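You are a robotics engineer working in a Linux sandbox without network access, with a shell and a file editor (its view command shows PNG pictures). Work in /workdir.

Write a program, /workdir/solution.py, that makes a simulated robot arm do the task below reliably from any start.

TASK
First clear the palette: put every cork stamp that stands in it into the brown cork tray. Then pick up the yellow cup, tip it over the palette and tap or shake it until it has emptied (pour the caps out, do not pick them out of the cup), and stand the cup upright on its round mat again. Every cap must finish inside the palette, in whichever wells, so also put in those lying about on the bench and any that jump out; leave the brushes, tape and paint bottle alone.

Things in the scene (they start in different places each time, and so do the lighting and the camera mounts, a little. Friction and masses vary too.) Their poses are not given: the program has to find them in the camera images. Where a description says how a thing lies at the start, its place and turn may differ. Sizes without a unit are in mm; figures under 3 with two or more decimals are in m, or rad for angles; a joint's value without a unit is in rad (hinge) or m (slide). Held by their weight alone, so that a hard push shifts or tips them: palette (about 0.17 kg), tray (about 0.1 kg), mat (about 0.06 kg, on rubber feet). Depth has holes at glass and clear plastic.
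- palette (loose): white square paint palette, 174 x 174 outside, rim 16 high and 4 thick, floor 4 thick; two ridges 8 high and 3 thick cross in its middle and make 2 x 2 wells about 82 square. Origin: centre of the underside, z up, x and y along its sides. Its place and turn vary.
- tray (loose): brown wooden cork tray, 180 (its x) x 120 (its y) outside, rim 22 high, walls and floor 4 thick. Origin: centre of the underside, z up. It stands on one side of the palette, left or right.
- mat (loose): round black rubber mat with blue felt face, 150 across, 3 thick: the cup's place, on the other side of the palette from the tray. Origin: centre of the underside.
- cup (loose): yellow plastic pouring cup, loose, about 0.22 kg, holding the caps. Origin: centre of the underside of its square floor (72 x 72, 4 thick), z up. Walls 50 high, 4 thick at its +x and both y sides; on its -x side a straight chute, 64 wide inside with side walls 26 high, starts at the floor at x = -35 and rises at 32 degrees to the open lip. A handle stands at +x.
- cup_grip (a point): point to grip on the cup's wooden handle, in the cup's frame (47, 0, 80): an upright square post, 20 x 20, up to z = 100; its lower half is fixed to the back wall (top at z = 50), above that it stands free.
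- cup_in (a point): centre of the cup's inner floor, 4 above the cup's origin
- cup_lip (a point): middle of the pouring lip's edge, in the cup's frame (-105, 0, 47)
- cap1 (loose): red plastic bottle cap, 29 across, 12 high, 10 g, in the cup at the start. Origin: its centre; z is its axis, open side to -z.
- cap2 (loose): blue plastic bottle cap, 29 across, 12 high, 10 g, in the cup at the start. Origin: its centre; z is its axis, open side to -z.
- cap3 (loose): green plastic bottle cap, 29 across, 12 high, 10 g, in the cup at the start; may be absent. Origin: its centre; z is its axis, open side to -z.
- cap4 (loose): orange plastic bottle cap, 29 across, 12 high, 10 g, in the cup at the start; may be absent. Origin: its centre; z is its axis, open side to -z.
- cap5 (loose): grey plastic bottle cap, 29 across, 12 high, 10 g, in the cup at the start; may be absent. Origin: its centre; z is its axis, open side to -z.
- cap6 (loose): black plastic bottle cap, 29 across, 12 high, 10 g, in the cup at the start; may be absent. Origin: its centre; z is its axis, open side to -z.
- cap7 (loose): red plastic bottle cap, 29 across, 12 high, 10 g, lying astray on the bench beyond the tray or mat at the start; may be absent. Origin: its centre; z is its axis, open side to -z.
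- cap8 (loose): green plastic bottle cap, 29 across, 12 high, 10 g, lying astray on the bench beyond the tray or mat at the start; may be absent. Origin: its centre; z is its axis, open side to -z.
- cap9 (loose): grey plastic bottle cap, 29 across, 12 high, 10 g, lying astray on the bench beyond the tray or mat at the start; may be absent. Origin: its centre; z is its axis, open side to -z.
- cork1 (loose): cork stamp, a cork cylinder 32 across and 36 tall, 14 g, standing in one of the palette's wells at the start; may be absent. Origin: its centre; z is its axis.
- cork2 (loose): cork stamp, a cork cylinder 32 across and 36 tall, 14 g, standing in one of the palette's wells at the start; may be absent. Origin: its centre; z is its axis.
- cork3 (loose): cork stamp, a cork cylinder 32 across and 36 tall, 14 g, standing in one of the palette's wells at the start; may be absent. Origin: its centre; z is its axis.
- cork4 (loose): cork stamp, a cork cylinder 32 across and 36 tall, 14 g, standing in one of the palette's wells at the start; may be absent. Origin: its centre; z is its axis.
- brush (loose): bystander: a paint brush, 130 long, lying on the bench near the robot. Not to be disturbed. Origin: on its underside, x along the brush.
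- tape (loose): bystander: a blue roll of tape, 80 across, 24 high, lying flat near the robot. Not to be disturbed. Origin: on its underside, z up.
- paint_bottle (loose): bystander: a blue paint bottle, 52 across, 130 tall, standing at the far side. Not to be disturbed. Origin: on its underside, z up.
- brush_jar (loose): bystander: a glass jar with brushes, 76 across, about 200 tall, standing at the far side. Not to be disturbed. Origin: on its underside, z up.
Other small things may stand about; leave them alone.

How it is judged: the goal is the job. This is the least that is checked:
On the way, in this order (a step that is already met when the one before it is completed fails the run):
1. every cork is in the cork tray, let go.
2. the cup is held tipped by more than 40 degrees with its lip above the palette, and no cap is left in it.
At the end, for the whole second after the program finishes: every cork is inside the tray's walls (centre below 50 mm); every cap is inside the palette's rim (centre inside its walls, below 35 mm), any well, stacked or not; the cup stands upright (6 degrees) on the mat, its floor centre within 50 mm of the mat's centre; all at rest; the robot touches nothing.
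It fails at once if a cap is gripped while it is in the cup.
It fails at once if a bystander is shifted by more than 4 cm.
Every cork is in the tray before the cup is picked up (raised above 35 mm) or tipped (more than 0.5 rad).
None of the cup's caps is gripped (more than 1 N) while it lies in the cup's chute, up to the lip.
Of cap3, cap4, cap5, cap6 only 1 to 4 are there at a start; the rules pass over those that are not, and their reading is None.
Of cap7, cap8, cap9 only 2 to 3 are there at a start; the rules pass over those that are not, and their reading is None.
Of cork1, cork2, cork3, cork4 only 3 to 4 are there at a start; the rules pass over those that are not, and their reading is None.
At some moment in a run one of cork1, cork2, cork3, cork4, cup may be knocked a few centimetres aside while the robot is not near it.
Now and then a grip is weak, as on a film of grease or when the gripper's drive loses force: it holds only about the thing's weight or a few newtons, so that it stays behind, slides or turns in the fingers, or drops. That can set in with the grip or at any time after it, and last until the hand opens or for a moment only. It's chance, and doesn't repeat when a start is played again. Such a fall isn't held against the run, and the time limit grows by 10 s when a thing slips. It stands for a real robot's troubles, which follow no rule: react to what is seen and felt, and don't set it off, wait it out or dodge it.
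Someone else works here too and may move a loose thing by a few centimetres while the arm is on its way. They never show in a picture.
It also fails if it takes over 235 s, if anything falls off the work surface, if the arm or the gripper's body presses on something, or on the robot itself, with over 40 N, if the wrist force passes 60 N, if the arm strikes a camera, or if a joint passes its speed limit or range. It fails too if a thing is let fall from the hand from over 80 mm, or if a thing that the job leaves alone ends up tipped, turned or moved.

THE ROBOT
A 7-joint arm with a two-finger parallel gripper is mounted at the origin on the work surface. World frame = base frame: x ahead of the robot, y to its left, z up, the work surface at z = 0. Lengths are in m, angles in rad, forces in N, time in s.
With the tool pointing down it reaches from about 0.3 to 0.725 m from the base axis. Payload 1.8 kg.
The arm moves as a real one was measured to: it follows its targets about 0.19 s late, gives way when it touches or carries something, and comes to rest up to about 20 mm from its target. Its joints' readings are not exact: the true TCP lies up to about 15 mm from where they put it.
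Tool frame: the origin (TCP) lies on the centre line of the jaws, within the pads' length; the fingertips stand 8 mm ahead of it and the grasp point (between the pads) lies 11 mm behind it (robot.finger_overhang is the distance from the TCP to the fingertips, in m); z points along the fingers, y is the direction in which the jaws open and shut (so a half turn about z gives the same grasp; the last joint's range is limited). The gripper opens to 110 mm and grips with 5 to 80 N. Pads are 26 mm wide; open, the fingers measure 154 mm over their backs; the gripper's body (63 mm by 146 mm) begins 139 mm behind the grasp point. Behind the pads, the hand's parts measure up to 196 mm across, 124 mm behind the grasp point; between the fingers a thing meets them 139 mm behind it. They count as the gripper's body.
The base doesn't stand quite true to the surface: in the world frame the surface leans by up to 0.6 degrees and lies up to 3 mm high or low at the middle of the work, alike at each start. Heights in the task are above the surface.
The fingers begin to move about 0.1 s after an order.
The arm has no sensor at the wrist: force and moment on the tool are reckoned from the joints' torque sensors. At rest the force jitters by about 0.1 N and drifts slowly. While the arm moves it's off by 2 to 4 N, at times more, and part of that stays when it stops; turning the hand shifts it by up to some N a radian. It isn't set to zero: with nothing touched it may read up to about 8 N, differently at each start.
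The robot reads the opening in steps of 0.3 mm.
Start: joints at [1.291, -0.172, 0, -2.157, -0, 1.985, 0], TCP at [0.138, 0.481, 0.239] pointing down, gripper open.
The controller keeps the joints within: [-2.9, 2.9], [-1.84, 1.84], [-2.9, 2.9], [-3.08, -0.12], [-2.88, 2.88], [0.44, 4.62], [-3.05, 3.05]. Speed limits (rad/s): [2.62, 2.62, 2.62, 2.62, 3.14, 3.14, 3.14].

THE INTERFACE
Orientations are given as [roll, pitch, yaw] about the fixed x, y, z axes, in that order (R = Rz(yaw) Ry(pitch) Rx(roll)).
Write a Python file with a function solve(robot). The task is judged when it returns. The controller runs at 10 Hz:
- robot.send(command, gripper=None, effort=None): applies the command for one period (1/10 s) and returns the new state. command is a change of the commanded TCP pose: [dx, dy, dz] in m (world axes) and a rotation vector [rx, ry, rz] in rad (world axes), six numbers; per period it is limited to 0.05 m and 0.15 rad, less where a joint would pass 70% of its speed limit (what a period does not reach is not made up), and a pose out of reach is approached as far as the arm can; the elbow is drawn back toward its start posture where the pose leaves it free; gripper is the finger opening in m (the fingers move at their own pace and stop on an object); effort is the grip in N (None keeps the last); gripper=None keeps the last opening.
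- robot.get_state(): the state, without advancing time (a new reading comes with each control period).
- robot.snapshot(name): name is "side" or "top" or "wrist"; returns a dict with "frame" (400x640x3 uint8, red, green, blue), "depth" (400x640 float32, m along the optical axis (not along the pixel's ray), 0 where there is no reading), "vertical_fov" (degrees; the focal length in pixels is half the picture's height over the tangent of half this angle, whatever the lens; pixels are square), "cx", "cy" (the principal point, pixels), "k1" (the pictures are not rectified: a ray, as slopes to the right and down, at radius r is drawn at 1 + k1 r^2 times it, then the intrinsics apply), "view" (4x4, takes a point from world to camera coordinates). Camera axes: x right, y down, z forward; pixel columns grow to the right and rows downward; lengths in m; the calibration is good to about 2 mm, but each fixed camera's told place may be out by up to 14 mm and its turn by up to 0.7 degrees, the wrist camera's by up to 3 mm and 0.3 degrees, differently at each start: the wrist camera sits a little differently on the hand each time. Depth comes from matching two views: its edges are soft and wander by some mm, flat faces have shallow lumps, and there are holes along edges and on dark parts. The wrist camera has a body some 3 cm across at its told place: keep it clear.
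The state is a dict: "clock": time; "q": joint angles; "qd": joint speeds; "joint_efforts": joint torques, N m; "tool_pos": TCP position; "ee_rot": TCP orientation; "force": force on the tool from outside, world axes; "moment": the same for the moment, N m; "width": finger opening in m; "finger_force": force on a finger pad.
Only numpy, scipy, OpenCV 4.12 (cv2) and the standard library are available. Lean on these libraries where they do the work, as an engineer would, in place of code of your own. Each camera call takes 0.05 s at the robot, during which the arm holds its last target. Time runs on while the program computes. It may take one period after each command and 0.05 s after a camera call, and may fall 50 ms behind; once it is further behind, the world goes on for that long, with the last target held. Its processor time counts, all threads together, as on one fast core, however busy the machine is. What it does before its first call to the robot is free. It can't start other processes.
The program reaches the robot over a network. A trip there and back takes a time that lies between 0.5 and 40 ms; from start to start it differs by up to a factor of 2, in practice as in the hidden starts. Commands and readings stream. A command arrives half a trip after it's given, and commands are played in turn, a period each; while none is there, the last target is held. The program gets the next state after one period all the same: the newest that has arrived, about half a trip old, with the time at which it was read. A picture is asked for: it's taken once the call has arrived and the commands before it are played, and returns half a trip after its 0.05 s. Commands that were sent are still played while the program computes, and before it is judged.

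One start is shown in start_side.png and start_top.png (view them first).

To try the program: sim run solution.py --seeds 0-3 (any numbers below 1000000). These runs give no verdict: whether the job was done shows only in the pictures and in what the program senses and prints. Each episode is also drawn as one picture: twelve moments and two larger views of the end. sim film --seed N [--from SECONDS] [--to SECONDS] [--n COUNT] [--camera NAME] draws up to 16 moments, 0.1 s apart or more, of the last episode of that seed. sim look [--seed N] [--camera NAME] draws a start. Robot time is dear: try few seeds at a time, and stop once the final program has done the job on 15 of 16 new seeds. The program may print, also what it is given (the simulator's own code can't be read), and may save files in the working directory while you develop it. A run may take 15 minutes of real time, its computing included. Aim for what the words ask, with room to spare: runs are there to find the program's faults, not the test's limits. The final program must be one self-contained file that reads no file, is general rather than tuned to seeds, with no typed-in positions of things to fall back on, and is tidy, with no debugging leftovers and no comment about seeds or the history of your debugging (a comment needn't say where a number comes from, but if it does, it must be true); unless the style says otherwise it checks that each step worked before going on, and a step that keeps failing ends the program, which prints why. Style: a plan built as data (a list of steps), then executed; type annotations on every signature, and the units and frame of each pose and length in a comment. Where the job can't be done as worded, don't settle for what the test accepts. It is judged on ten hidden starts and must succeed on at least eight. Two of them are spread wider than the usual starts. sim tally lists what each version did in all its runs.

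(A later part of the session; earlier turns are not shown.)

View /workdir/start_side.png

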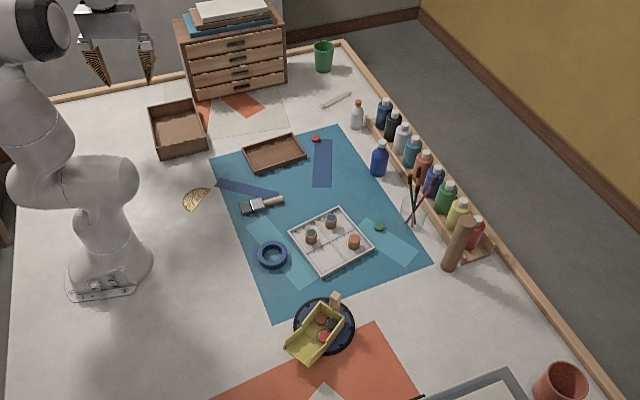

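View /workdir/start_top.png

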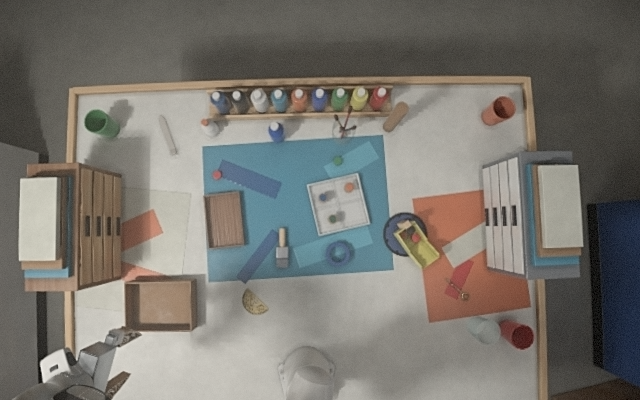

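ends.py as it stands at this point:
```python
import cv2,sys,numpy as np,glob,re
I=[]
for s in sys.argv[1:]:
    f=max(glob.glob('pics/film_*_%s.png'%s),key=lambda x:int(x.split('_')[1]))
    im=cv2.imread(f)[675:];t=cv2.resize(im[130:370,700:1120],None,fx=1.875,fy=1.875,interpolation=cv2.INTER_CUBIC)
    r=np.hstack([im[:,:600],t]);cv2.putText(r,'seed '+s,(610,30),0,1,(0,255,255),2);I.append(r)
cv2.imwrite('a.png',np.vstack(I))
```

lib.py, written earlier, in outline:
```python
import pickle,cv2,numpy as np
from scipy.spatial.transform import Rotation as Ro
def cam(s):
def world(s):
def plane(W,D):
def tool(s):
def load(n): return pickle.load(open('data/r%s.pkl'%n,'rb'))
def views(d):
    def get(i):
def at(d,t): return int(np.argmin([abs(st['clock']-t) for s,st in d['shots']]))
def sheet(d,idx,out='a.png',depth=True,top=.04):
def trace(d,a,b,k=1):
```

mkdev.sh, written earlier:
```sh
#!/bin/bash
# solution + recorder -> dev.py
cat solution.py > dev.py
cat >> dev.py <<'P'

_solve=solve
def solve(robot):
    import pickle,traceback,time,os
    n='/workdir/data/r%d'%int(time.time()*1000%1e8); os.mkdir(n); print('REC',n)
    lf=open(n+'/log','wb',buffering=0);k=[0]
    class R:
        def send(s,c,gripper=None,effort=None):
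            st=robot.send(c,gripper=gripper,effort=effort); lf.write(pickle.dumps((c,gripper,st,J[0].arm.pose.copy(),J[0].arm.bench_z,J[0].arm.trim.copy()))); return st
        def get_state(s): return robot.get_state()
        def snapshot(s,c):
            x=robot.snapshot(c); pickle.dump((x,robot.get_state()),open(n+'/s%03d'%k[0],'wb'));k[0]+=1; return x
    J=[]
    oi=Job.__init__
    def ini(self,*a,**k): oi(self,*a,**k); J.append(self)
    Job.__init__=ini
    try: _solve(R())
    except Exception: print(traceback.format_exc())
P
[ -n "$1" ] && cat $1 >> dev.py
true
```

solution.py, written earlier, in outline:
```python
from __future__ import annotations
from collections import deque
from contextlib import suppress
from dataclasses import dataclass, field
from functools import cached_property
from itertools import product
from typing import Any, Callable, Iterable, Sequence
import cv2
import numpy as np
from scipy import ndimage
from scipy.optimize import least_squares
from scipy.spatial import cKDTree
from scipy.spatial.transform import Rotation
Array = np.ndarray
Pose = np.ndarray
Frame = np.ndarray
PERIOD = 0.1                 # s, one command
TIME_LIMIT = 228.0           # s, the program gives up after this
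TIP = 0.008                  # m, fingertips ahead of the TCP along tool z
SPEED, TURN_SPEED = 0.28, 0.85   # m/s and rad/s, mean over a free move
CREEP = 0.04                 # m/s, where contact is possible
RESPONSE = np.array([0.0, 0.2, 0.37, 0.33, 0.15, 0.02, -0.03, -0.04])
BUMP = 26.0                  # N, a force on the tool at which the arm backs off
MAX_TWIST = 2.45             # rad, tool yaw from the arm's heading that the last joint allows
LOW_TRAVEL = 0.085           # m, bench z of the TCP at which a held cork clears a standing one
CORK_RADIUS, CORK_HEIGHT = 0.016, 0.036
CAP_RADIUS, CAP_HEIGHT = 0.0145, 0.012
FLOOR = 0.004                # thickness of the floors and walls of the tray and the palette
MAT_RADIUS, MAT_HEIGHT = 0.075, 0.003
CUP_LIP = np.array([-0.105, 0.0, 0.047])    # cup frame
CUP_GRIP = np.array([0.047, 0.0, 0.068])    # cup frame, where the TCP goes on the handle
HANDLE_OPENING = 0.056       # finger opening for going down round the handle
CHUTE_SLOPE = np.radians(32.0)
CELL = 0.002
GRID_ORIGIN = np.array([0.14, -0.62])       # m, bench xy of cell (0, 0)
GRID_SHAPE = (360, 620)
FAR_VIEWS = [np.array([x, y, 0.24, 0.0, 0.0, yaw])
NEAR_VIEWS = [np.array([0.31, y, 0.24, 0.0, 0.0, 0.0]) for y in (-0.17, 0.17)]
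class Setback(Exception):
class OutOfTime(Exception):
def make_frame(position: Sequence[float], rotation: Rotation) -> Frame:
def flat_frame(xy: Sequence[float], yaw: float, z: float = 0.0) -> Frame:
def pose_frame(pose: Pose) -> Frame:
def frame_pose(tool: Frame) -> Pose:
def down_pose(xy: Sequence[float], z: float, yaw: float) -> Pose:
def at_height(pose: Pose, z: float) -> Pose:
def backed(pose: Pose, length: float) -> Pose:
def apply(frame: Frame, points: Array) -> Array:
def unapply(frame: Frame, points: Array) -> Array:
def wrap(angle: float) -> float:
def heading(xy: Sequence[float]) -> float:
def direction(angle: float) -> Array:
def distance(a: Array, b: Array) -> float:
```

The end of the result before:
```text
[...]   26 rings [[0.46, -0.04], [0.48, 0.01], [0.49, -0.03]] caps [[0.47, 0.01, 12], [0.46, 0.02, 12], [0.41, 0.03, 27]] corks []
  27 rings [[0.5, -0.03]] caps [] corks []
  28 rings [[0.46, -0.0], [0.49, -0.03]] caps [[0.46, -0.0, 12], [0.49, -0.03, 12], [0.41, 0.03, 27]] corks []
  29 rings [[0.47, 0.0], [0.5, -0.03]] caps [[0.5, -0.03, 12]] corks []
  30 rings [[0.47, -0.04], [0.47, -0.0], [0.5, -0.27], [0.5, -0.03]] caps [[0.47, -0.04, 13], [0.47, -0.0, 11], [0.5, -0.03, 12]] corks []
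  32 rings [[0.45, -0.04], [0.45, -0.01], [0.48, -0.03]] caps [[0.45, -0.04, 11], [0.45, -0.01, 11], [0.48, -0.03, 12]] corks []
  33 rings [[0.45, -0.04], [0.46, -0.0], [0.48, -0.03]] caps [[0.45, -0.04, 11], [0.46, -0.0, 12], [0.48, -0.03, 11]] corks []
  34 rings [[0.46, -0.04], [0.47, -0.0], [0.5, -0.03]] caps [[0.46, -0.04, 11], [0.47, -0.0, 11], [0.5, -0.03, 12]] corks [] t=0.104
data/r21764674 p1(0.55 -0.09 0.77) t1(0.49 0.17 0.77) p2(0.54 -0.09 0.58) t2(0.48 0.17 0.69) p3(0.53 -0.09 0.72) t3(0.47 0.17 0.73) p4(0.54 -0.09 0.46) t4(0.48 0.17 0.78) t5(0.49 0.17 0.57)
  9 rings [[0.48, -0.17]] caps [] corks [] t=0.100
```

```bash
cd /workdir; cat > f_side.py <<'E'

_sd=set_cup_down; _n=[0]
def set_cup_down(job):
    if _n[0]==0:
        _n[0]=1; arm=job.arm
        up=frame_pose(flat_frame(job.mat,job.cup_yaw,0.09)@np.linalg.inv(job.held_cup)); travel(job,up)
        for sg in (1,-1):
            T=flat_frame(job.mat,job.cup_yaw,0.07)@make_frame([0,0,0],Rotation.from_euler('x',sg*1.1))@np.linalg.inv(job.held_cup)
            if T[1,2]*job.mat[1]>0: break
        arm.move(frame_pose(T),pace=.6); arm.wait(.3); print('INJECT',arm.state['clock'])
        arm.opening=.08; arm.wait(.6); arm.move(backed(arm.pose,.08)); arm.opening=0; arm.wait(.6); check_cup_held(job)
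    _sd(job)
E
for f in spill side weak; do ./mkdev.sh f_$f.py; cp dev.py dev_$f.py; done
sed -i 's/back-0.085/back-0.06/' dev_spill.py
sim run dev_spill.py --seeds 7 > o1 & sim run dev_side.py --seeds 10 > o2 & sim run dev_weak.py --seeds 9 > o3; wait; cat o1 o2 o3; python3 ends.py 7 10 9
```

View /workdir/a.png

```text
seed 7: ran (132.9 s, 10.07 s of it while the program computed)
  peaks (forces smoothed over 0.04 s; joint_speed as a share of its limit): {'wrist_N': 5.2, 'joint_speed': 0.54}; upsets: ['cork2 knocked at 30.2 s']
  printed:
    REC /workdir/data/r22115817
    [  6.2 s] survey the bench: done
    [ 18.2 s] put a cork in the tray
    [ 29.1 s] put a cork in the tray
    [ 42.0 s] put a cork in the tray
    [ 45.8 s] put the corks in the tray: done
    [ 52.6 s] pour the caps into the palette: the grip on the cup went weak
    [ 70.5 s] pour the caps into the palette: done
    [ 76.3 s] stand the cup on its mat: done
    [ 88.2 s] put a cap in the palette
    [100.4 s] put a cap in the palette
    [100.4 s] put the stray caps in the palette: done
    [110.3 s] inspect the bench: done
    [121.0 s] put a cap in the palette
    [121.0 s] put the stray caps in the palette: done
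    [131.3 s] inspect the bench: done
    [131.3 s] the job is done
seed 7 drawn, picture: /workdir/pics/film_19_7.png
1 run
seed 10: stopped at 132.81 s: the arm or the gripper's body pressed on something with over 40 N (arm wrist2 on tray_c3) (132.81 s, 8.54 s of it while the program computed)
  peaks (forces smoothed over 0.04 s; joint_speed as a share of its limit): {'wrist_N': 6.18, 'joint_speed': 0.7}; upsets: ['cork3 knocked at 14.0 s']
  printed:
    REC /workdir/data/r22115961
    [  6.2 s] survey the bench: done
    [ 16.9 s] put a cork in the tray
    [ 27.0 s] put a cork in the tray
    [ 37.6 s] put a cork in the tray
    [ 48.3 s] put a cork in the tray
    [ 51.4 s] put the corks in the tray: done
    [ 58.3 s] pour the caps into the palette: the grip on the cup went weak
    [ 77.6 s] pour the caps into the palette: done
    INJECT 81.6917
    [ 84.9 s] stand the cup on its mat: the cup slipped from the fingers
    [102.0 s] stand the cup on its mat: done
    [106.0 s] put the stray caps in the palette: the cap is no longer where it was seen
    [110.4 s] put the stray caps in the palette: the cap is no longer where it was seen
    [126.2 s] inspect the bench: done
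seed 10 drawn, picture: /workdir/pics/film_20_10.png
1 run
seed 9: ran (144.12 s, 10.03 s of it while the program computed)
  peaks (forces smoothed over 0.04 s; joint_speed as a share of its limit): {'wrist_N': 4.88, 'joint_speed': 0.7}; upsets: ['tray was moved 22 mm at 12.7 s', 'cup knocked at 33.8 s']
  printed:
    REC /workdir/data/r22115800
    [  6.2 s] survey the bench: done
    [ 17.3 s] put a cork in the tray
    [ 27.2 s] put a cork in the tray
    [ 37.8 s] put a cork in the tray
    [ 49.4 s] put a cork in the tray
    [ 52.6 s] put the corks in the tray: done
    INJECT 67.0333
    [ 70.6 s] pour the caps into the palette: the grip on the cup went weak
    [ 88.7 s] pour the caps into the palette: done
    [ 94.8 s] stand the cup on its mat: done
    [105.7 s] put a cap in the palette
    [119.9 s] put a cap in the palette
    [132.0 s] put a cap in the palette
    [132.0 s] put the stray caps in the palette: done
    [142.5 s] inspect the bench: done
    [142.5 s] the job is done
seed 9 drawn, picture: /workdir/pics/film_21_9.png
1 run
```

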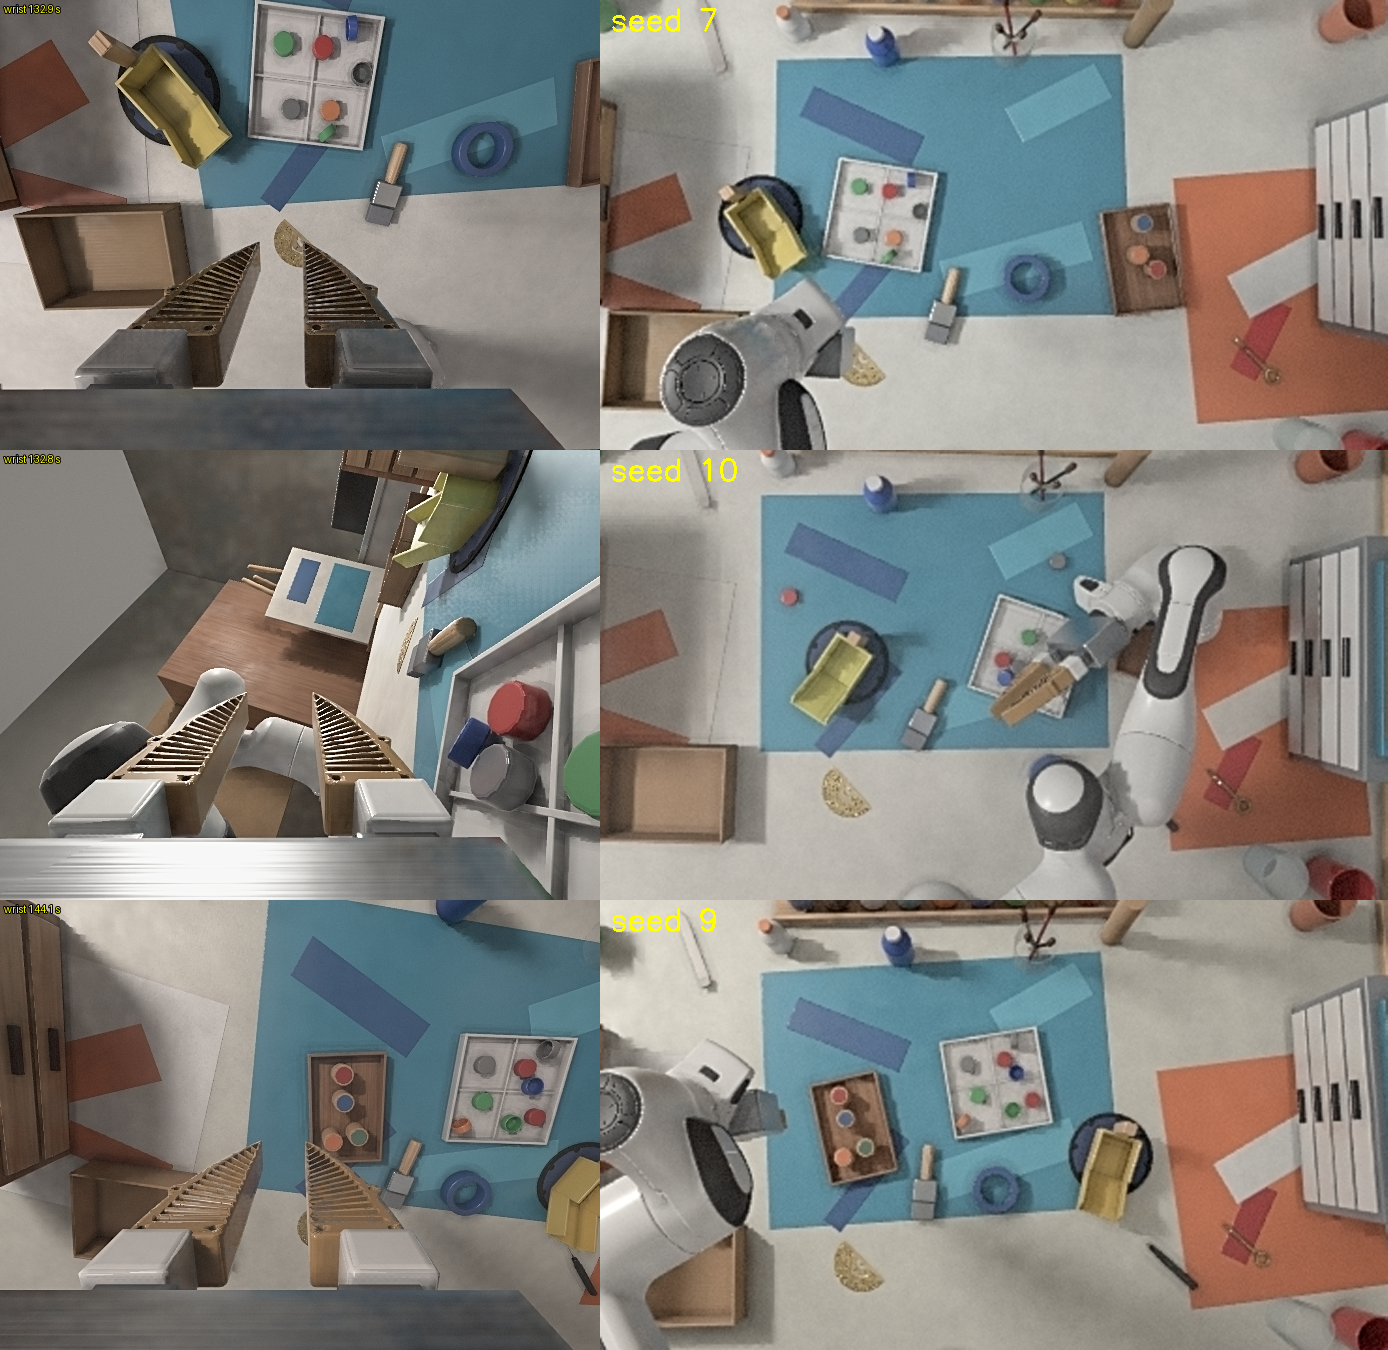

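```bash
cd /workdir; python3 -c "
from lib import *
import solution as S
d=load(22115961)
for l in d['log'][::10]:
  s=l[2]
  if 76<s['clock']: print('%.1f'%s['clock'],l[3].round(2),S.frame_pose(tool(s)).round(2),l[5].round(2),s['q'].round(2))
trace(d,55.5,57.8);trace(load(22115817),49.8,52);trace(load(22115800),66.8,69,2)"
```

```text
76.5 [ 0.47 -0.25  0.19 -0.65 -0.01 -0.03] [ 0.46 -0.24  0.21 -0.82  0.   -0.05] [-0.01 -0.    0.   -0.03 -0.   -0.  ] [ 0.2  -0.1  -0.24 -2.36 -0.97  2.    0.56]
77.5 [ 0.47 -0.29  0.13 -0.06 -0.   -0.04] [ 0.46 -0.28  0.16 -0.2   0.01 -0.04] [ 0.01 -0.01  0.01 -0.03 -0.01  0.01] [-0.06 -0.05 -0.4  -2.26 -0.27  2.27 -0.24]
78.5 [ 0.48 -0.03  0.14 -0.   -0.    0.62] [ 0.5  -0.11  0.14 -0.    0.01  0.41] [ 0.   -0.01  0.01 -0.01 -0.    0.01] [-0.07 -0.04 -0.15 -2.27 -0.02  2.22 -0.61]
79.5 [ 0.49  0.13  0.15 -0.   -0.06  1.03] [ 0.49  0.13  0.17 -0.01  0.    1.02] [ 0.   -0.    0.01  0.    0.    0.01] [ 0.18 -0.1   0.08 -2.27  0.    2.17 -0.77]
80.5 [ 0.47  0.1   0.12  0.01 -0.72  1.02] [ 0.48  0.11  0.13  0.05 -0.54  1.01] [-0.    0.    0.01 -0.   -0.01  0.01] [ 0.23 -0.25 -0.23 -2.64  0.77  2.51 -1.63]
81.5 [ 0.46  0.08  0.1   0.02 -1.1   1.02] [ 0.46  0.09  0.11  0.04 -1.06  1.01] [ 0.01 -0.    0.01 -0.01 -0.02  0.  ] [ 0.17 -0.02 -0.55 -2.72  1.45  2.1  -2.61]
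82.5 [ 0.45  0.07  0.11  0.02 -1.1   1.02] [ 0.47  0.08  0.11  0.03 -1.08  1.01] [ 0.01 -0.    0.01 -0.   -0.02  0.  ] [ 0.    0.01 -0.39 -2.69  1.46  2.07 -2.62]
83.5 [ 0.43  0.02  0.13  0.02 -1.1   1.02] [ 0.43  0.03  0.14  0.01 -1.11  1.02] [ 0.    0.    0.01  0.01 -0.02 -0.  ] [-0.24 -0.11 -0.38 -2.73  1.24  1.97 -2.57]
84.5 [ 0.41 -0.    0.15  0.02 -1.1   1.02] [ 0.43  0.02  0.14  0.02 -1.1   1.02] [-0.    0.    0.01  0.01 -0.01 -0.  ] [-0.33 -0.11 -0.31 -2.73  1.22  1.95 -2.57]
85.5 [ 0.43  0.02  0.17  0.01 -0.62  1.02] [ 0.41  0.    0.17  0.07 -0.87  0.99] [-0.   -0.    0.01  0.01 -0.   -0.  ] [-0.45 -0.32 -0.13 -2.72  0.97  2.03 -2.22]
86.5 [0.45 0.06 0.17 0.   0.   1.03] [ 0.46  0.06  0.18 -0.   -0.02  1.03] [ 0.01 -0.01  0.    0.01 -0.   -0.01] [-0.37 -0.28  0.47 -2.4   0.17  2.16 -1.04]
88.0 [ 0.39 -0.05  0.11  0.02 -0.71  0.98] [ 0.4  -0.04  0.12  0.03 -0.53  0.97] [-0.   -0.    0.   -0.01 -0.01 -0.  ] [-0.23 -0.38 -0.21 -2.76  0.65  2.34 -1.87]
89.2 [ 0.39 -0.02  0.11  0.03 -0.7   0.99] [ 0.39 -0.04  0.11 -0.   -0.7   1.01] [ 0.01 -0.    0.    0.01 -0.02  0.01] [-0.22 -0.36 -0.35 -2.83  0.83  2.31 -2.18]
90.2 [ 0.41  0.    0.07  0.03 -0.7   0.99] [ 0.41  0.01  0.07  0.03 -0.68  1.  ] [ 0.01 -0.01 -0.   -0.01 -0.01 -0.  ] [-0.15 -0.19 -0.23 -2.8   1.07  2.41 -2.28]
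91.2 [ 0.42  0.02  0.05  0.03 -0.7   0.99] [ 0.41  0.02  0.05  0.01 -0.68  1.  ] [ 0.01 -0.01 -0.   -0.02 -0.02 -0.  ] [-0.15 -0.13 -0.18 -2.79  1.19  2.44 -2.36]
92.2 [ 0.42  0.03  0.03  0.03 -0.7   0.99] [ 0.43  0.03  0.03  0.01 -0.68  1.  ] [ 0.01 -0.01 -0.   -0.02 -0.02 -0.  ] [-0.15 -0.04 -0.11 -2.76  1.31  2.47 -2.43]
93.2 [ 0.42  0.03  0.1   0.03 -0.7   0.99] [ 0.44  0.02  0.06 -0.01 -0.66  1.02] [ 0.01 -0.    0.   -0.   -0.02 -0.01] [-0.17 -0.15 -0.09 -2.76  1.17  2.47 -2.28]
94.4 [ 0.43  0.04  0.12  0.03 -0.64  0.99] [ 0.42  0.03  0.11  0.01 -0.67  1.  ] [-0.   -0.    0.01  0.01 -0.01 -0.01] [-0.2  -0.32 -0.09 -2.81  1.03  2.4  -2.1 ]
95.4 [0.46 0.09 0.12 0.01 0.19 1.01] [ 0.44  0.07  0.13 -0.02  0.    1.02] [ 0.01 -0.01  0.    0.01 -0.01 -0.02] [-0.24 -0.23  0.4  -2.51  0.1   2.3  -0.93]
96.4 [0.49 0.13 0.13 0.   0.97 1.03] [ 0.49  0.12  0.12 -0.01  0.85  1.  ] [ 0.01 -0.   -0.    0.01 -0.01 -0.02] [ 0.3   0.76  0.29 -1.33 -0.53  1.25 -0.35]
97.7 [0.5  0.14 0.1  0.01 1.01 1.04] [ 0.5   0.14  0.13 -0.05  1.    0.96] [-0.   -0.    0.01  0.    0.   -0.01] [ 0.53  0.99  0.05 -0.95 -0.48  1.03 -0.46]
98.7 [0.5  0.14 0.09 0.01 1.01 1.04] [ 0.5   0.14  0.1  -0.02  1.01  1.01] [-0.   -0.    0.   -0.    0.01  0.01] [ 0.6   1.02 -0.06 -0.97 -0.41  1.09 -0.5 ]
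99.7 [0.5  0.14 0.08 0.01 1.01 1.04] [ 0.5   0.14  0.09 -0.02  1.01  1.02] [-0.   -0.   -0.   -0.    0.01  0.01] [ 0.63  1.04 -0.13 -0.98 -0.37  1.11 -0.52]
100.7 [0.5  0.14 0.08 0.01 1.01 1.04] [ 0.5   0.14  0.08 -0.    1.01  1.03] [-0.   -0.   -0.01 -0.    0.01  0.01] [ 0.65  1.05 -0.16 -0.98 -0.34  1.13 -0.52]
101.7 [0.52 0.17 0.16 0.01 1.01 1.04] [ 0.51  0.17  0.16 -0.04  0.99  1.01] [ 0.01  0.01 -0.01 -0.01  0.01  0.02] [ 0.73  1.23 -0.43 -0.51 -0.19  0.86 -0.7 ]
102.9 [0.54 0.23 0.12 0.   0.26 1.  ] [0.57 0.23 0.16 0.01 0.58 1.03] [ 0.01  0.01  0.   -0.02  0.02  0.  ] [ 0.58  1.28 -0.34 -0.17  0.    0.93 -0.63]
103.9 [0.55 0.25 0.11 0.   0.   0.99] [0.65 0.31 0.15 0.07 0.15 1.  ] [-0.08 -0.04 -0.02  0.02 -0.06  0.  ] [ 0.47  1.26 -0.27 -0.13  0.23  1.22 -0.57]
105.2 [0.55 0.25 0.11 0.   0.   0.99] [0.66 0.3  0.16 0.06 0.13 0.98] [-0.19 -0.1  -0.05  0.09 -0.18  0.  ] [ 0.47  1.26 -0.4  -0.13  0.36  1.23 -0.57]
106.2 [0.55 0.23 0.16 0.   0.   0.93] [0.66 0.3  0.2  0.05 0.12 0.98] [-0.34 -0.17 -0.1   0.14 -0.3   0.02] [ 0.47  1.21 -0.52 -0.12  0.48  1.19 -0.57]
107.2 [ 0.6  -0.11  0.12  0.    0.   -0.16] [0.71 0.02 0.18 0.35 0.1  0.21] [-0.44 -0.15 -0.12  0.11 -0.39  0.02] [-0.08  1.25 -0.61 -0.14  0.91  1.16 -0.26]
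108.2 [ 0.61 -0.19  0.11  0.    0.   -0.42] [ 0.71 -0.15  0.15  0.39  0.16 -0.28] [-0.54 -0.16 -0.15 -0.1  -0.43 -0.05] [-0.34  1.31 -0.69 -0.14  1.06  1.22 -0.02]
109.2 [ 0.61 -0.19  0.11  0.    0.   -0.42] [ 0.71 -0.21  0.14  0.23  0.15 -0.4 ] [-0.64 -0.17 -0.19 -0.31 -0.46 -0.12] [-0.33  1.31 -0.89 -0.14  1.1   1.25  0.03]
110.5 [ 0.61 -0.19  0.17  0.    0.   -0.41] [ 0.7  -0.22  0.18  0.06  0.12 -0.47] [-0.74 -0.14 -0.22 -0.48 -0.51 -0.1 ] [-0.26  1.27 -1.08 -0.13  1.12  1.22  0.11]
111.5 [ 0.4   0.07  0.22  0.    0.   -0.12] [ 0.64 -0.06  0.26 -0.17  0.24 -0.33] [-0.79 -0.17 -0.25 -0.53 -0.63 -0.09] [ 0.04  1.17 -1.4  -0.11  1.21  0.92  0.16]
112.5 [0.31 0.17 0.24 0.   0.   0.  ] [ 0.58  0.1   0.32 -0.28  0.29 -0.17] [-0.91 -0.18 -0.3  -0.45 -0.79 -0.01] [ 0.34  1.09 -1.61 -0.11  1.33  0.73  0.2 ]
113.5 [0.31 0.17 0.24 0.   0.   0.  ] [ 0.53  0.19  0.35 -0.28  0.31 -0.01] [-1.13 -0.16 -0.39 -0.34 -0.93  0.11] [ 0.52  1.05 -1.74 -0.11  1.45  0.66  0.21]
115.0 [ 0.31 -0.06  0.24  0.    0.    0.  ] [ 0.53  0.13  0.38 -0.23  0.34  0.11] [-1.26 -0.16 -0.47 -0.17 -1.09  0.15] [ 0.45  1.01 -1.86 -0.12  1.5   0.62 -0.04]
116.0 [ 0.31 -0.17  0.24  0.    0.    0.  ] [ 0.55 -0.05  0.42 -0.09  0.3   0.2 ] [-1.41 -0.18 -0.57 -0.01 -1.27  0.11] [ 0.11  0.94 -1.9  -0.12  1.55  0.65 -0.44]
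117.0 [ 0.31 -0.17  0.24  0.    0.    0.  ] [ 0.53 -0.14  0.44  0.1   0.22  0.22] [-1.58 -0.24 -0.69  0.09 -1.45 -0.02] [-0.15  0.89 -1.76 -0.12  1.61  0.63 -0.56]
118.4 [ 0.47 -0.26  0.24  0.    0.   -0.2 ] [ 0.55 -0.23  0.36  0.36  0.12  0.17] [-1.75 -0.24 -0.83  0.04 -1.57 -0.18] [-0.37  1.02 -1.54 -0.24  1.65  0.72 -0.63]
119.4 [ 0.47 -0.26  0.24  0.    0.   -0.2 ] [ 0.54 -0.28  0.3   0.53  0.13 -0.  ] [-1.83 -0.23 -0.92 -0.04 -1.6  -0.45] [-0.61  1.13 -1.3  -0.16  1.66  0.76 -0.48]
120.8 [ 0.51 -0.16  0.24  0.    0.   -0.12] [ 0.55 -0.27  0.28  0.59  0.27 -0.24] [-1.9  -0.2  -0.97 -0.25 -1.53 -0.75] [-0.66  1.18 -1.09 -0.14  1.59  0.78 -0.16]
121.8 [0.56 0.   0.24 0.   0.   0.  ] [ 0.64 -0.1   0.28  0.36  0.43 -0.51] [-1.97 -0.17 -1.   -0.53 -1.47 -0.86] [-0.33  1.17 -1.09 -0.12  1.56  0.88  0.4 ]
122.8 [0.56 0.   0.24 0.   0.   0.  ] [ 0.64 -0.05  0.27  0.01  0.4  -0.82] [-2.04 -0.11 -1.03 -0.88 -1.45 -0.72] [-0.1   1.13 -1.23 -0.21  1.41  0.88  0.65]
124.2 [0.49 0.2  0.24 0.   0.   0.16] [ 0.56  0.11  0.27 -0.4   0.33 -1.04] [-2.1  -0.1  -1.06 -1.2  -1.42 -0.5 ] [ 0.2   1.16 -1.3  -0.13  1.38  0.7   1.11]
125.2 [0.47 0.26 0.24 0.   0.   0.2 ] [ 0.46  0.21  0.24 -0.81  0.14 -1.1 ] [-2.12 -0.07 -1.07 -1.35 -1.32 -0.09] [ 0.58  1.07 -0.66 -0.48  0.52  0.65  1.3 ]
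126.6 [0.47 0.26 0.24 0.   0.   0.19] [ 0.37  0.19  0.23 -1.27  0.16 -0.97] [-2.06 -0.02 -1.06 -1.35 -1.1   0.51] [ 0.56  1.12 -0.11 -0.63 -0.01  0.48  1.3 ]
127.6 [ 0.57 -0.05  0.15  0.    0.   -0.22] [ 0.47  0.    0.18 -1.37  0.49 -0.75] [-1.97  0.07 -1.04 -1.11 -0.87  1.04] [ 0.56  1.35 -0.58 -0.59 -0.26  0.67  0.25]
128.6 [ 0.61 -0.19  0.11  0.    0.   -0.42] [ 0.56 -0.18  0.11 -1.2   0.87 -0.41] [-1.9   0.09 -1.03 -0.67 -0.88  1.41] [ 0.38  1.55 -0.91 -0.5  -0.14  1.02 -0.41]
129.6 [ 0.61 -0.19  0.11  0.    0.   -0.42] [ 0.61 -0.19  0.11 -0.65  1.1   0.3 ] [-1.86  0.08 -1.03 -0.21 -1.05  1.36] [ 0.27  1.56 -0.85 -0.28 -0.16  1.07 -0.84]
130.9 [ 0.63 -0.2   0.1   0.    0.   -1.11] [ 0.5  -0.19  0.09  0.81  0.72  1.41] [-1.82  0.08 -1.01  0.33 -1.22  1.17] [ 0.07  1.43 -0.67 -0.35  0.05  0.85 -1.43]
131.9 [ 0.65 -0.2   0.08  0.    0.   -2.17] [ 0.34 -0.12  0.11  1.57 -0.27  1.26] [-1.69  0.05 -0.98  0.4  -1.57  0.62] [-0.25  1.36 -0.16 -0.76  0.05  0.54 -1.95]
55.5 [ 0.504  0.148  0.087 -0.004  1.052] err [-0.8 -0.3  8.7] trim [ 6. -2. -1.] F [1.1 4.2 2.3] w 0.0560 ff 0.0
55.6 [ 0.504  0.148  0.083 -0.004  1.052] err [-0.6 -0.2  8.5] trim [ 6. -2. -1.] F [1.6 4.5 3.3] w 0.0560 ff 0.0
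55.7 [ 0.504  0.148  0.079 -0.004  1.052] err [-0.4 -0.2  8.4] trim [ 6. -2. -1.] F [0.1 5.3 2.9] w 0.0560 ff 0.0
55.8 [ 0.504  0.148  0.076 -0.004  1.052] err [-0.2 -0.2  8.3] trim [ 6. -2. -1.] F [0.2 5.1 2.9] w 0.0560 ff 0.0
55.9 [ 0.504  0.148  0.072 -0.004  1.052] err [-0.1 -0.2  8.3] trim [ 6. -2. -1.] F [0.8 5.2 4. ] w 0.0560 ff 0.0
56.0 [ 0.504  0.148  0.072 -0.004  1.052] err [-0.  -0.1  4.6] trim [ 6. -2. -1.] F [0.7 4.8 3.7] w 0.0560 ff 0.0
56.1 [ 0.504  0.148  0.072 -0.004  1.052] err [-0.1 -0.1  1.4] trim [ 6. -2. -1.] F [1.4 4.6 3.9] w 0.0560 ff 0.0
56.2 [ 0.504  0.148  0.072 -0.004  1.052] err [-0.2 -0.  -0.2] trim [ 6. -2. -1.] F [1.6 4.5 3.6] w 0.0560 ff 0.0
56.3 [ 0.504  0.148  0.072 -0.004  1.052] err [-0.1  0.  -0.6] trim [ 6. -2. -1.] F [1.6 4.6 3.4] w 0.0362 ff 0.0
56.4 [ 0.504  0.148  0.072 -0.004  1.052] err [ 0.2 -0.  -0.5] trim [ 6. -2. -1.] F [1.4 4.7 3.5] w 0.0178 ff 60.0
56.5 [ 0.504  0.148  0.072 -0.004  1.052] err [ 0.2  0.  -0.5] trim [ 6. -2. -1.] F [1.5 4.7 4. ] w 0.0178 ff 60.0
56.6 [ 0.504  0.148  0.074 -0.004  1.052] err [ 0.2  0.  -2.6] trim [ 6. -2. -1.] F [1.4 4.7 4.3] w 0.0178 ff 60.0
56.7 [ 0.504  0.148  0.079 -0.004  1.052] err [ 0.2  0.  -7.9] trim [ 6. -2. -1.] F [1.5 4.7 3.5] w 0.0189 ff 13.0
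56.8 [ 0.504  0.148  0.079 -0.004  1.052] err [ 0.2  0.  -7.9] trim [ 6. -2. -1.] F [1.4 4.7 3.2] w 0.0192 ff 11.4
57.1 [ 0.504  0.148  0.079 -0.004  1.052] err [ 0.2  0.1 -8. ] trim [ 6. -2. -1.] F [1.  4.7 3.1] w 0.0192 ff 11.3
57.2 [ 0.504  0.148  0.079 -0.004  1.052] err [ 0.4 -0.1 -7.8] trim [ 6. -2. -1.] F [1.4 5.  3. ] w 0.0390 ff 0.0
57.3 [ 0.504  0.148  0.079 -0.004  1.052] err [ 0.8 -0.7 -7.3] trim [ 6. -2. -1.] F [1.3 4.9 2.7] w 0.0540 ff 0.0
57.4 [ 0.504  0.148  0.079 -0.004  1.052] err [ 1.1 -1.1 -6.9] trim [ 6. -2. -1.] F [1.3 4.9 2.5] w 0.0557 ff 0.0
57.5 [ 0.504  0.148  0.079 -0.004  1.052] err [ 1.3 -1.2 -6.7] trim [ 6. -2. -1.] F [1.2 5.  2.8] w 0.0560 ff 0.0
57.6 [ 0.504  0.148  0.085 -0.004  1.052] err [  1.3  -1.1 -12. ] trim [ 6. -2. -1.] F [1.1 5.  2.9] w 0.0560 ff 0.0
57.7 [ 0.504  0.148  0.097 -0.004  1.052] err [  1.7  -0.9 -24.1] trim [ 5. -2.  3.] F [1.  5.2 2.1] w 0.0560 ff 0.0
49.9 [ 0.508  0.38   0.083  0.004 -0.861] err [-1.6 -1.6 11.3] trim [1. 3. 2.] F [-0.  -5.8  0.9] w 0.0560 ff 0.0
50.0 [ 0.508  0.38   0.079  0.004 -0.861] err [-1.8 -1.5 11.5] trim [1. 3. 2.] F [-1.4 -6.   1. ] w 0.0560 ff 0.0
50.1 [ 0.508  0.38   0.075  0.004 -0.861] err [-1.7 -1.4 11.3] trim [1. 4. 1.] F [-1.7 -6.2  0.6] w 0.0560 ff 0.0
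50.2 [ 0.508  0.38   0.071  0.004 -0.861] err [-1.5 -1.2 10.7] trim [2. 4. 1.] F [-0.8 -6.3  0.7] w 0.0560 ff 0.0
50.3 [ 0.508  0.38   0.071  0.004 -0.861] err [-1.2 -0.9  6.1] trim [2. 4. 1.] F [-0.5 -5.   1.2] w 0.0560 ff 0.0
50.4 [ 0.508  0.38   0.071  0.004 -0.861] err [-1.  -0.8  2.3] trim [2. 4. 0.] F [-0.4 -5.8  0.9] w 0.0560 ff 0.0
50.5 [ 0.508  0.38   0.071  0.004 -0.861] err [-0.9 -0.7  0.3] trim [2. 4. 0.] F [-0.4 -5.4  1. ] w 0.0560 ff 0.0
50.6 [ 0.508  0.38   0.071  0.004 -0.861] err [-0.8 -0.6 -0.1] trim [2. 5. 0.] F [-0.7 -5.1  1.4] w 0.0560 ff 0.0
50.7 [ 0.508  0.38   0.071  0.004 -0.861] err [-0.6 -0.4 -0.2] trim [2. 5. 0.] F [-0.9 -5.3  1.3] w 0.0330 ff 0.0
50.8 [ 0.508  0.38   0.071  0.004 -0.861] err [-0.7 -0.4 -0.3] trim [2. 5. 0.] F [-2.3 -6.1  5.1] w 0.0172 ff 60.0
50.9 [ 0.508  0.38   0.071  0.004 -0.861] err [-0.7 -0.4 -0.3] trim [2. 5. 0.] F [-2.2 -5.8  4.9] w 0.0172 ff 60.0
51.0 [ 0.508  0.38   0.074  0.004 -0.861] err [-0.8 -0.5 -2.4] trim [2. 5. 0.] F [-2.5 -6.1  2. ] w 0.0195 ff 9.4
51.1 [ 0.508  0.38   0.074  0.004 -0.861] err [-0.8 -0.5 -2.5] trim [3. 5. 0.] F [-2.4 -6.   2.4] w 0.0195 ff 8.6
51.4 [ 0.508  0.38   0.074  0.004 -0.861] err [-0.9 -0.5 -2.8] trim [3. 5. 0.] F [-1.8 -5.8  2.3] w 0.0195 ff 8.5
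51.5 [ 0.508  0.38   0.074  0.004 -0.861] err [-1.  -0.5 -2.9] trim [3. 5. 0.] F [-1.2 -5.1  1.2] w 0.0422 ff 0.0
51.6 [ 0.508  0.38   0.074  0.004 -0.861] err [-1.  -0.5 -2.9] trim [3. 5. 0.] F [-1.  -5.1  1.4] w 0.0542 ff 0.0
51.7 [ 0.508  0.38   0.074  0.004 -0.861] err [-1.  -0.6 -3. ] trim [3. 5. 0.] F [-1.  -5.   1.5] w 0.0557 ff 0.0
51.8 [ 0.508  0.38   0.074  0.004 -0.861] err [-1.  -0.6 -3. ] trim [3. 5. 0.] F [-1.  -4.9  1.4] w 0.0560 ff 0.0
51.9 [ 0.508  0.38   0.079  0.004 -0.861] err [-1.  -0.6 -8.4] trim [3. 5. 0.] F [-0.8 -4.9  1.5] w 0.0560 ff 0.0
52.0 [ 0.508  0.38   0.092  0.004 -0.861] err [ -0.5  -0.4 -20.8] trim [3. 5. 2.] F [-0.9 -5.3  0.5] w 0.0560 ff 0.0
66.9 [ 0.601 -0.003  0.147  0.676 -0.607] err [ 7.5 -3.   0.5] trim [ 1. -1. 14.] F [-3.6 -2.3 -6.1] w 0.0172 ff 60.0
67.1 [ 0.598 -0.007  0.146  0.723 -0.607] err [ 5.2  4.1 -1.6] trim [ 1. -1. 15.] F [-5.1 -1.2 -7. ] w 0.0198 ff 5.0
67.3 [ 0.598 -0.007  0.146  0.723 -0.607] err [ 0.1 -0.9 -3.7] trim [ 0. -1. 15.] F [-4.1 -0.7 -7.9] w 0.0195 ff 5.0
67.5 [ 0.598 -0.007  0.146  0.723 -0.607] err [-0.9 -3.8 -3.4] trim [ 0. -1. 15.] F [-3.7 -1.6 -6.7] w 0.0195 ff 5.0
68.1 [ 0.606  0.003  0.137  0.564 -0.606] err [ -9.2 -12.4   8.8] trim [ 1.  0. 16.] F [-3.4 -2.3 -7. ] w 0.0195 ff 5.0
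68.3 [ 0.618  0.019  0.12   0.306 -0.606] err [-28.  -22.2  15. ] trim [ 3.  1. 18.] F [-5.8 -5.2 -6.2] w 0.0195 ff 5.0
68.5 [ 0.625  0.028  0.098  0.058 -0.604] err [-26.9  -8.   33. ] trim [ 8. -0. 19.] F [-4.3 -2.4 -4.8] w 0.0195 ff 5.0
68.7 [ 0.626  0.031  0.092 -0.017 -0.604] err [-16.4  10.4  28.7] trim [11. -5. 17.] F [-4.  -1.2 -5.1] w 0.0195 ff 5.0
68.9 [ 0.626  0.031  0.084 -0.017 -0.604] err [-2.4 13.6 18.4] trim [ 13. -11.  13.] F [-3.2 -0.2 -5.1] w 0.0201 ff 5.0
```

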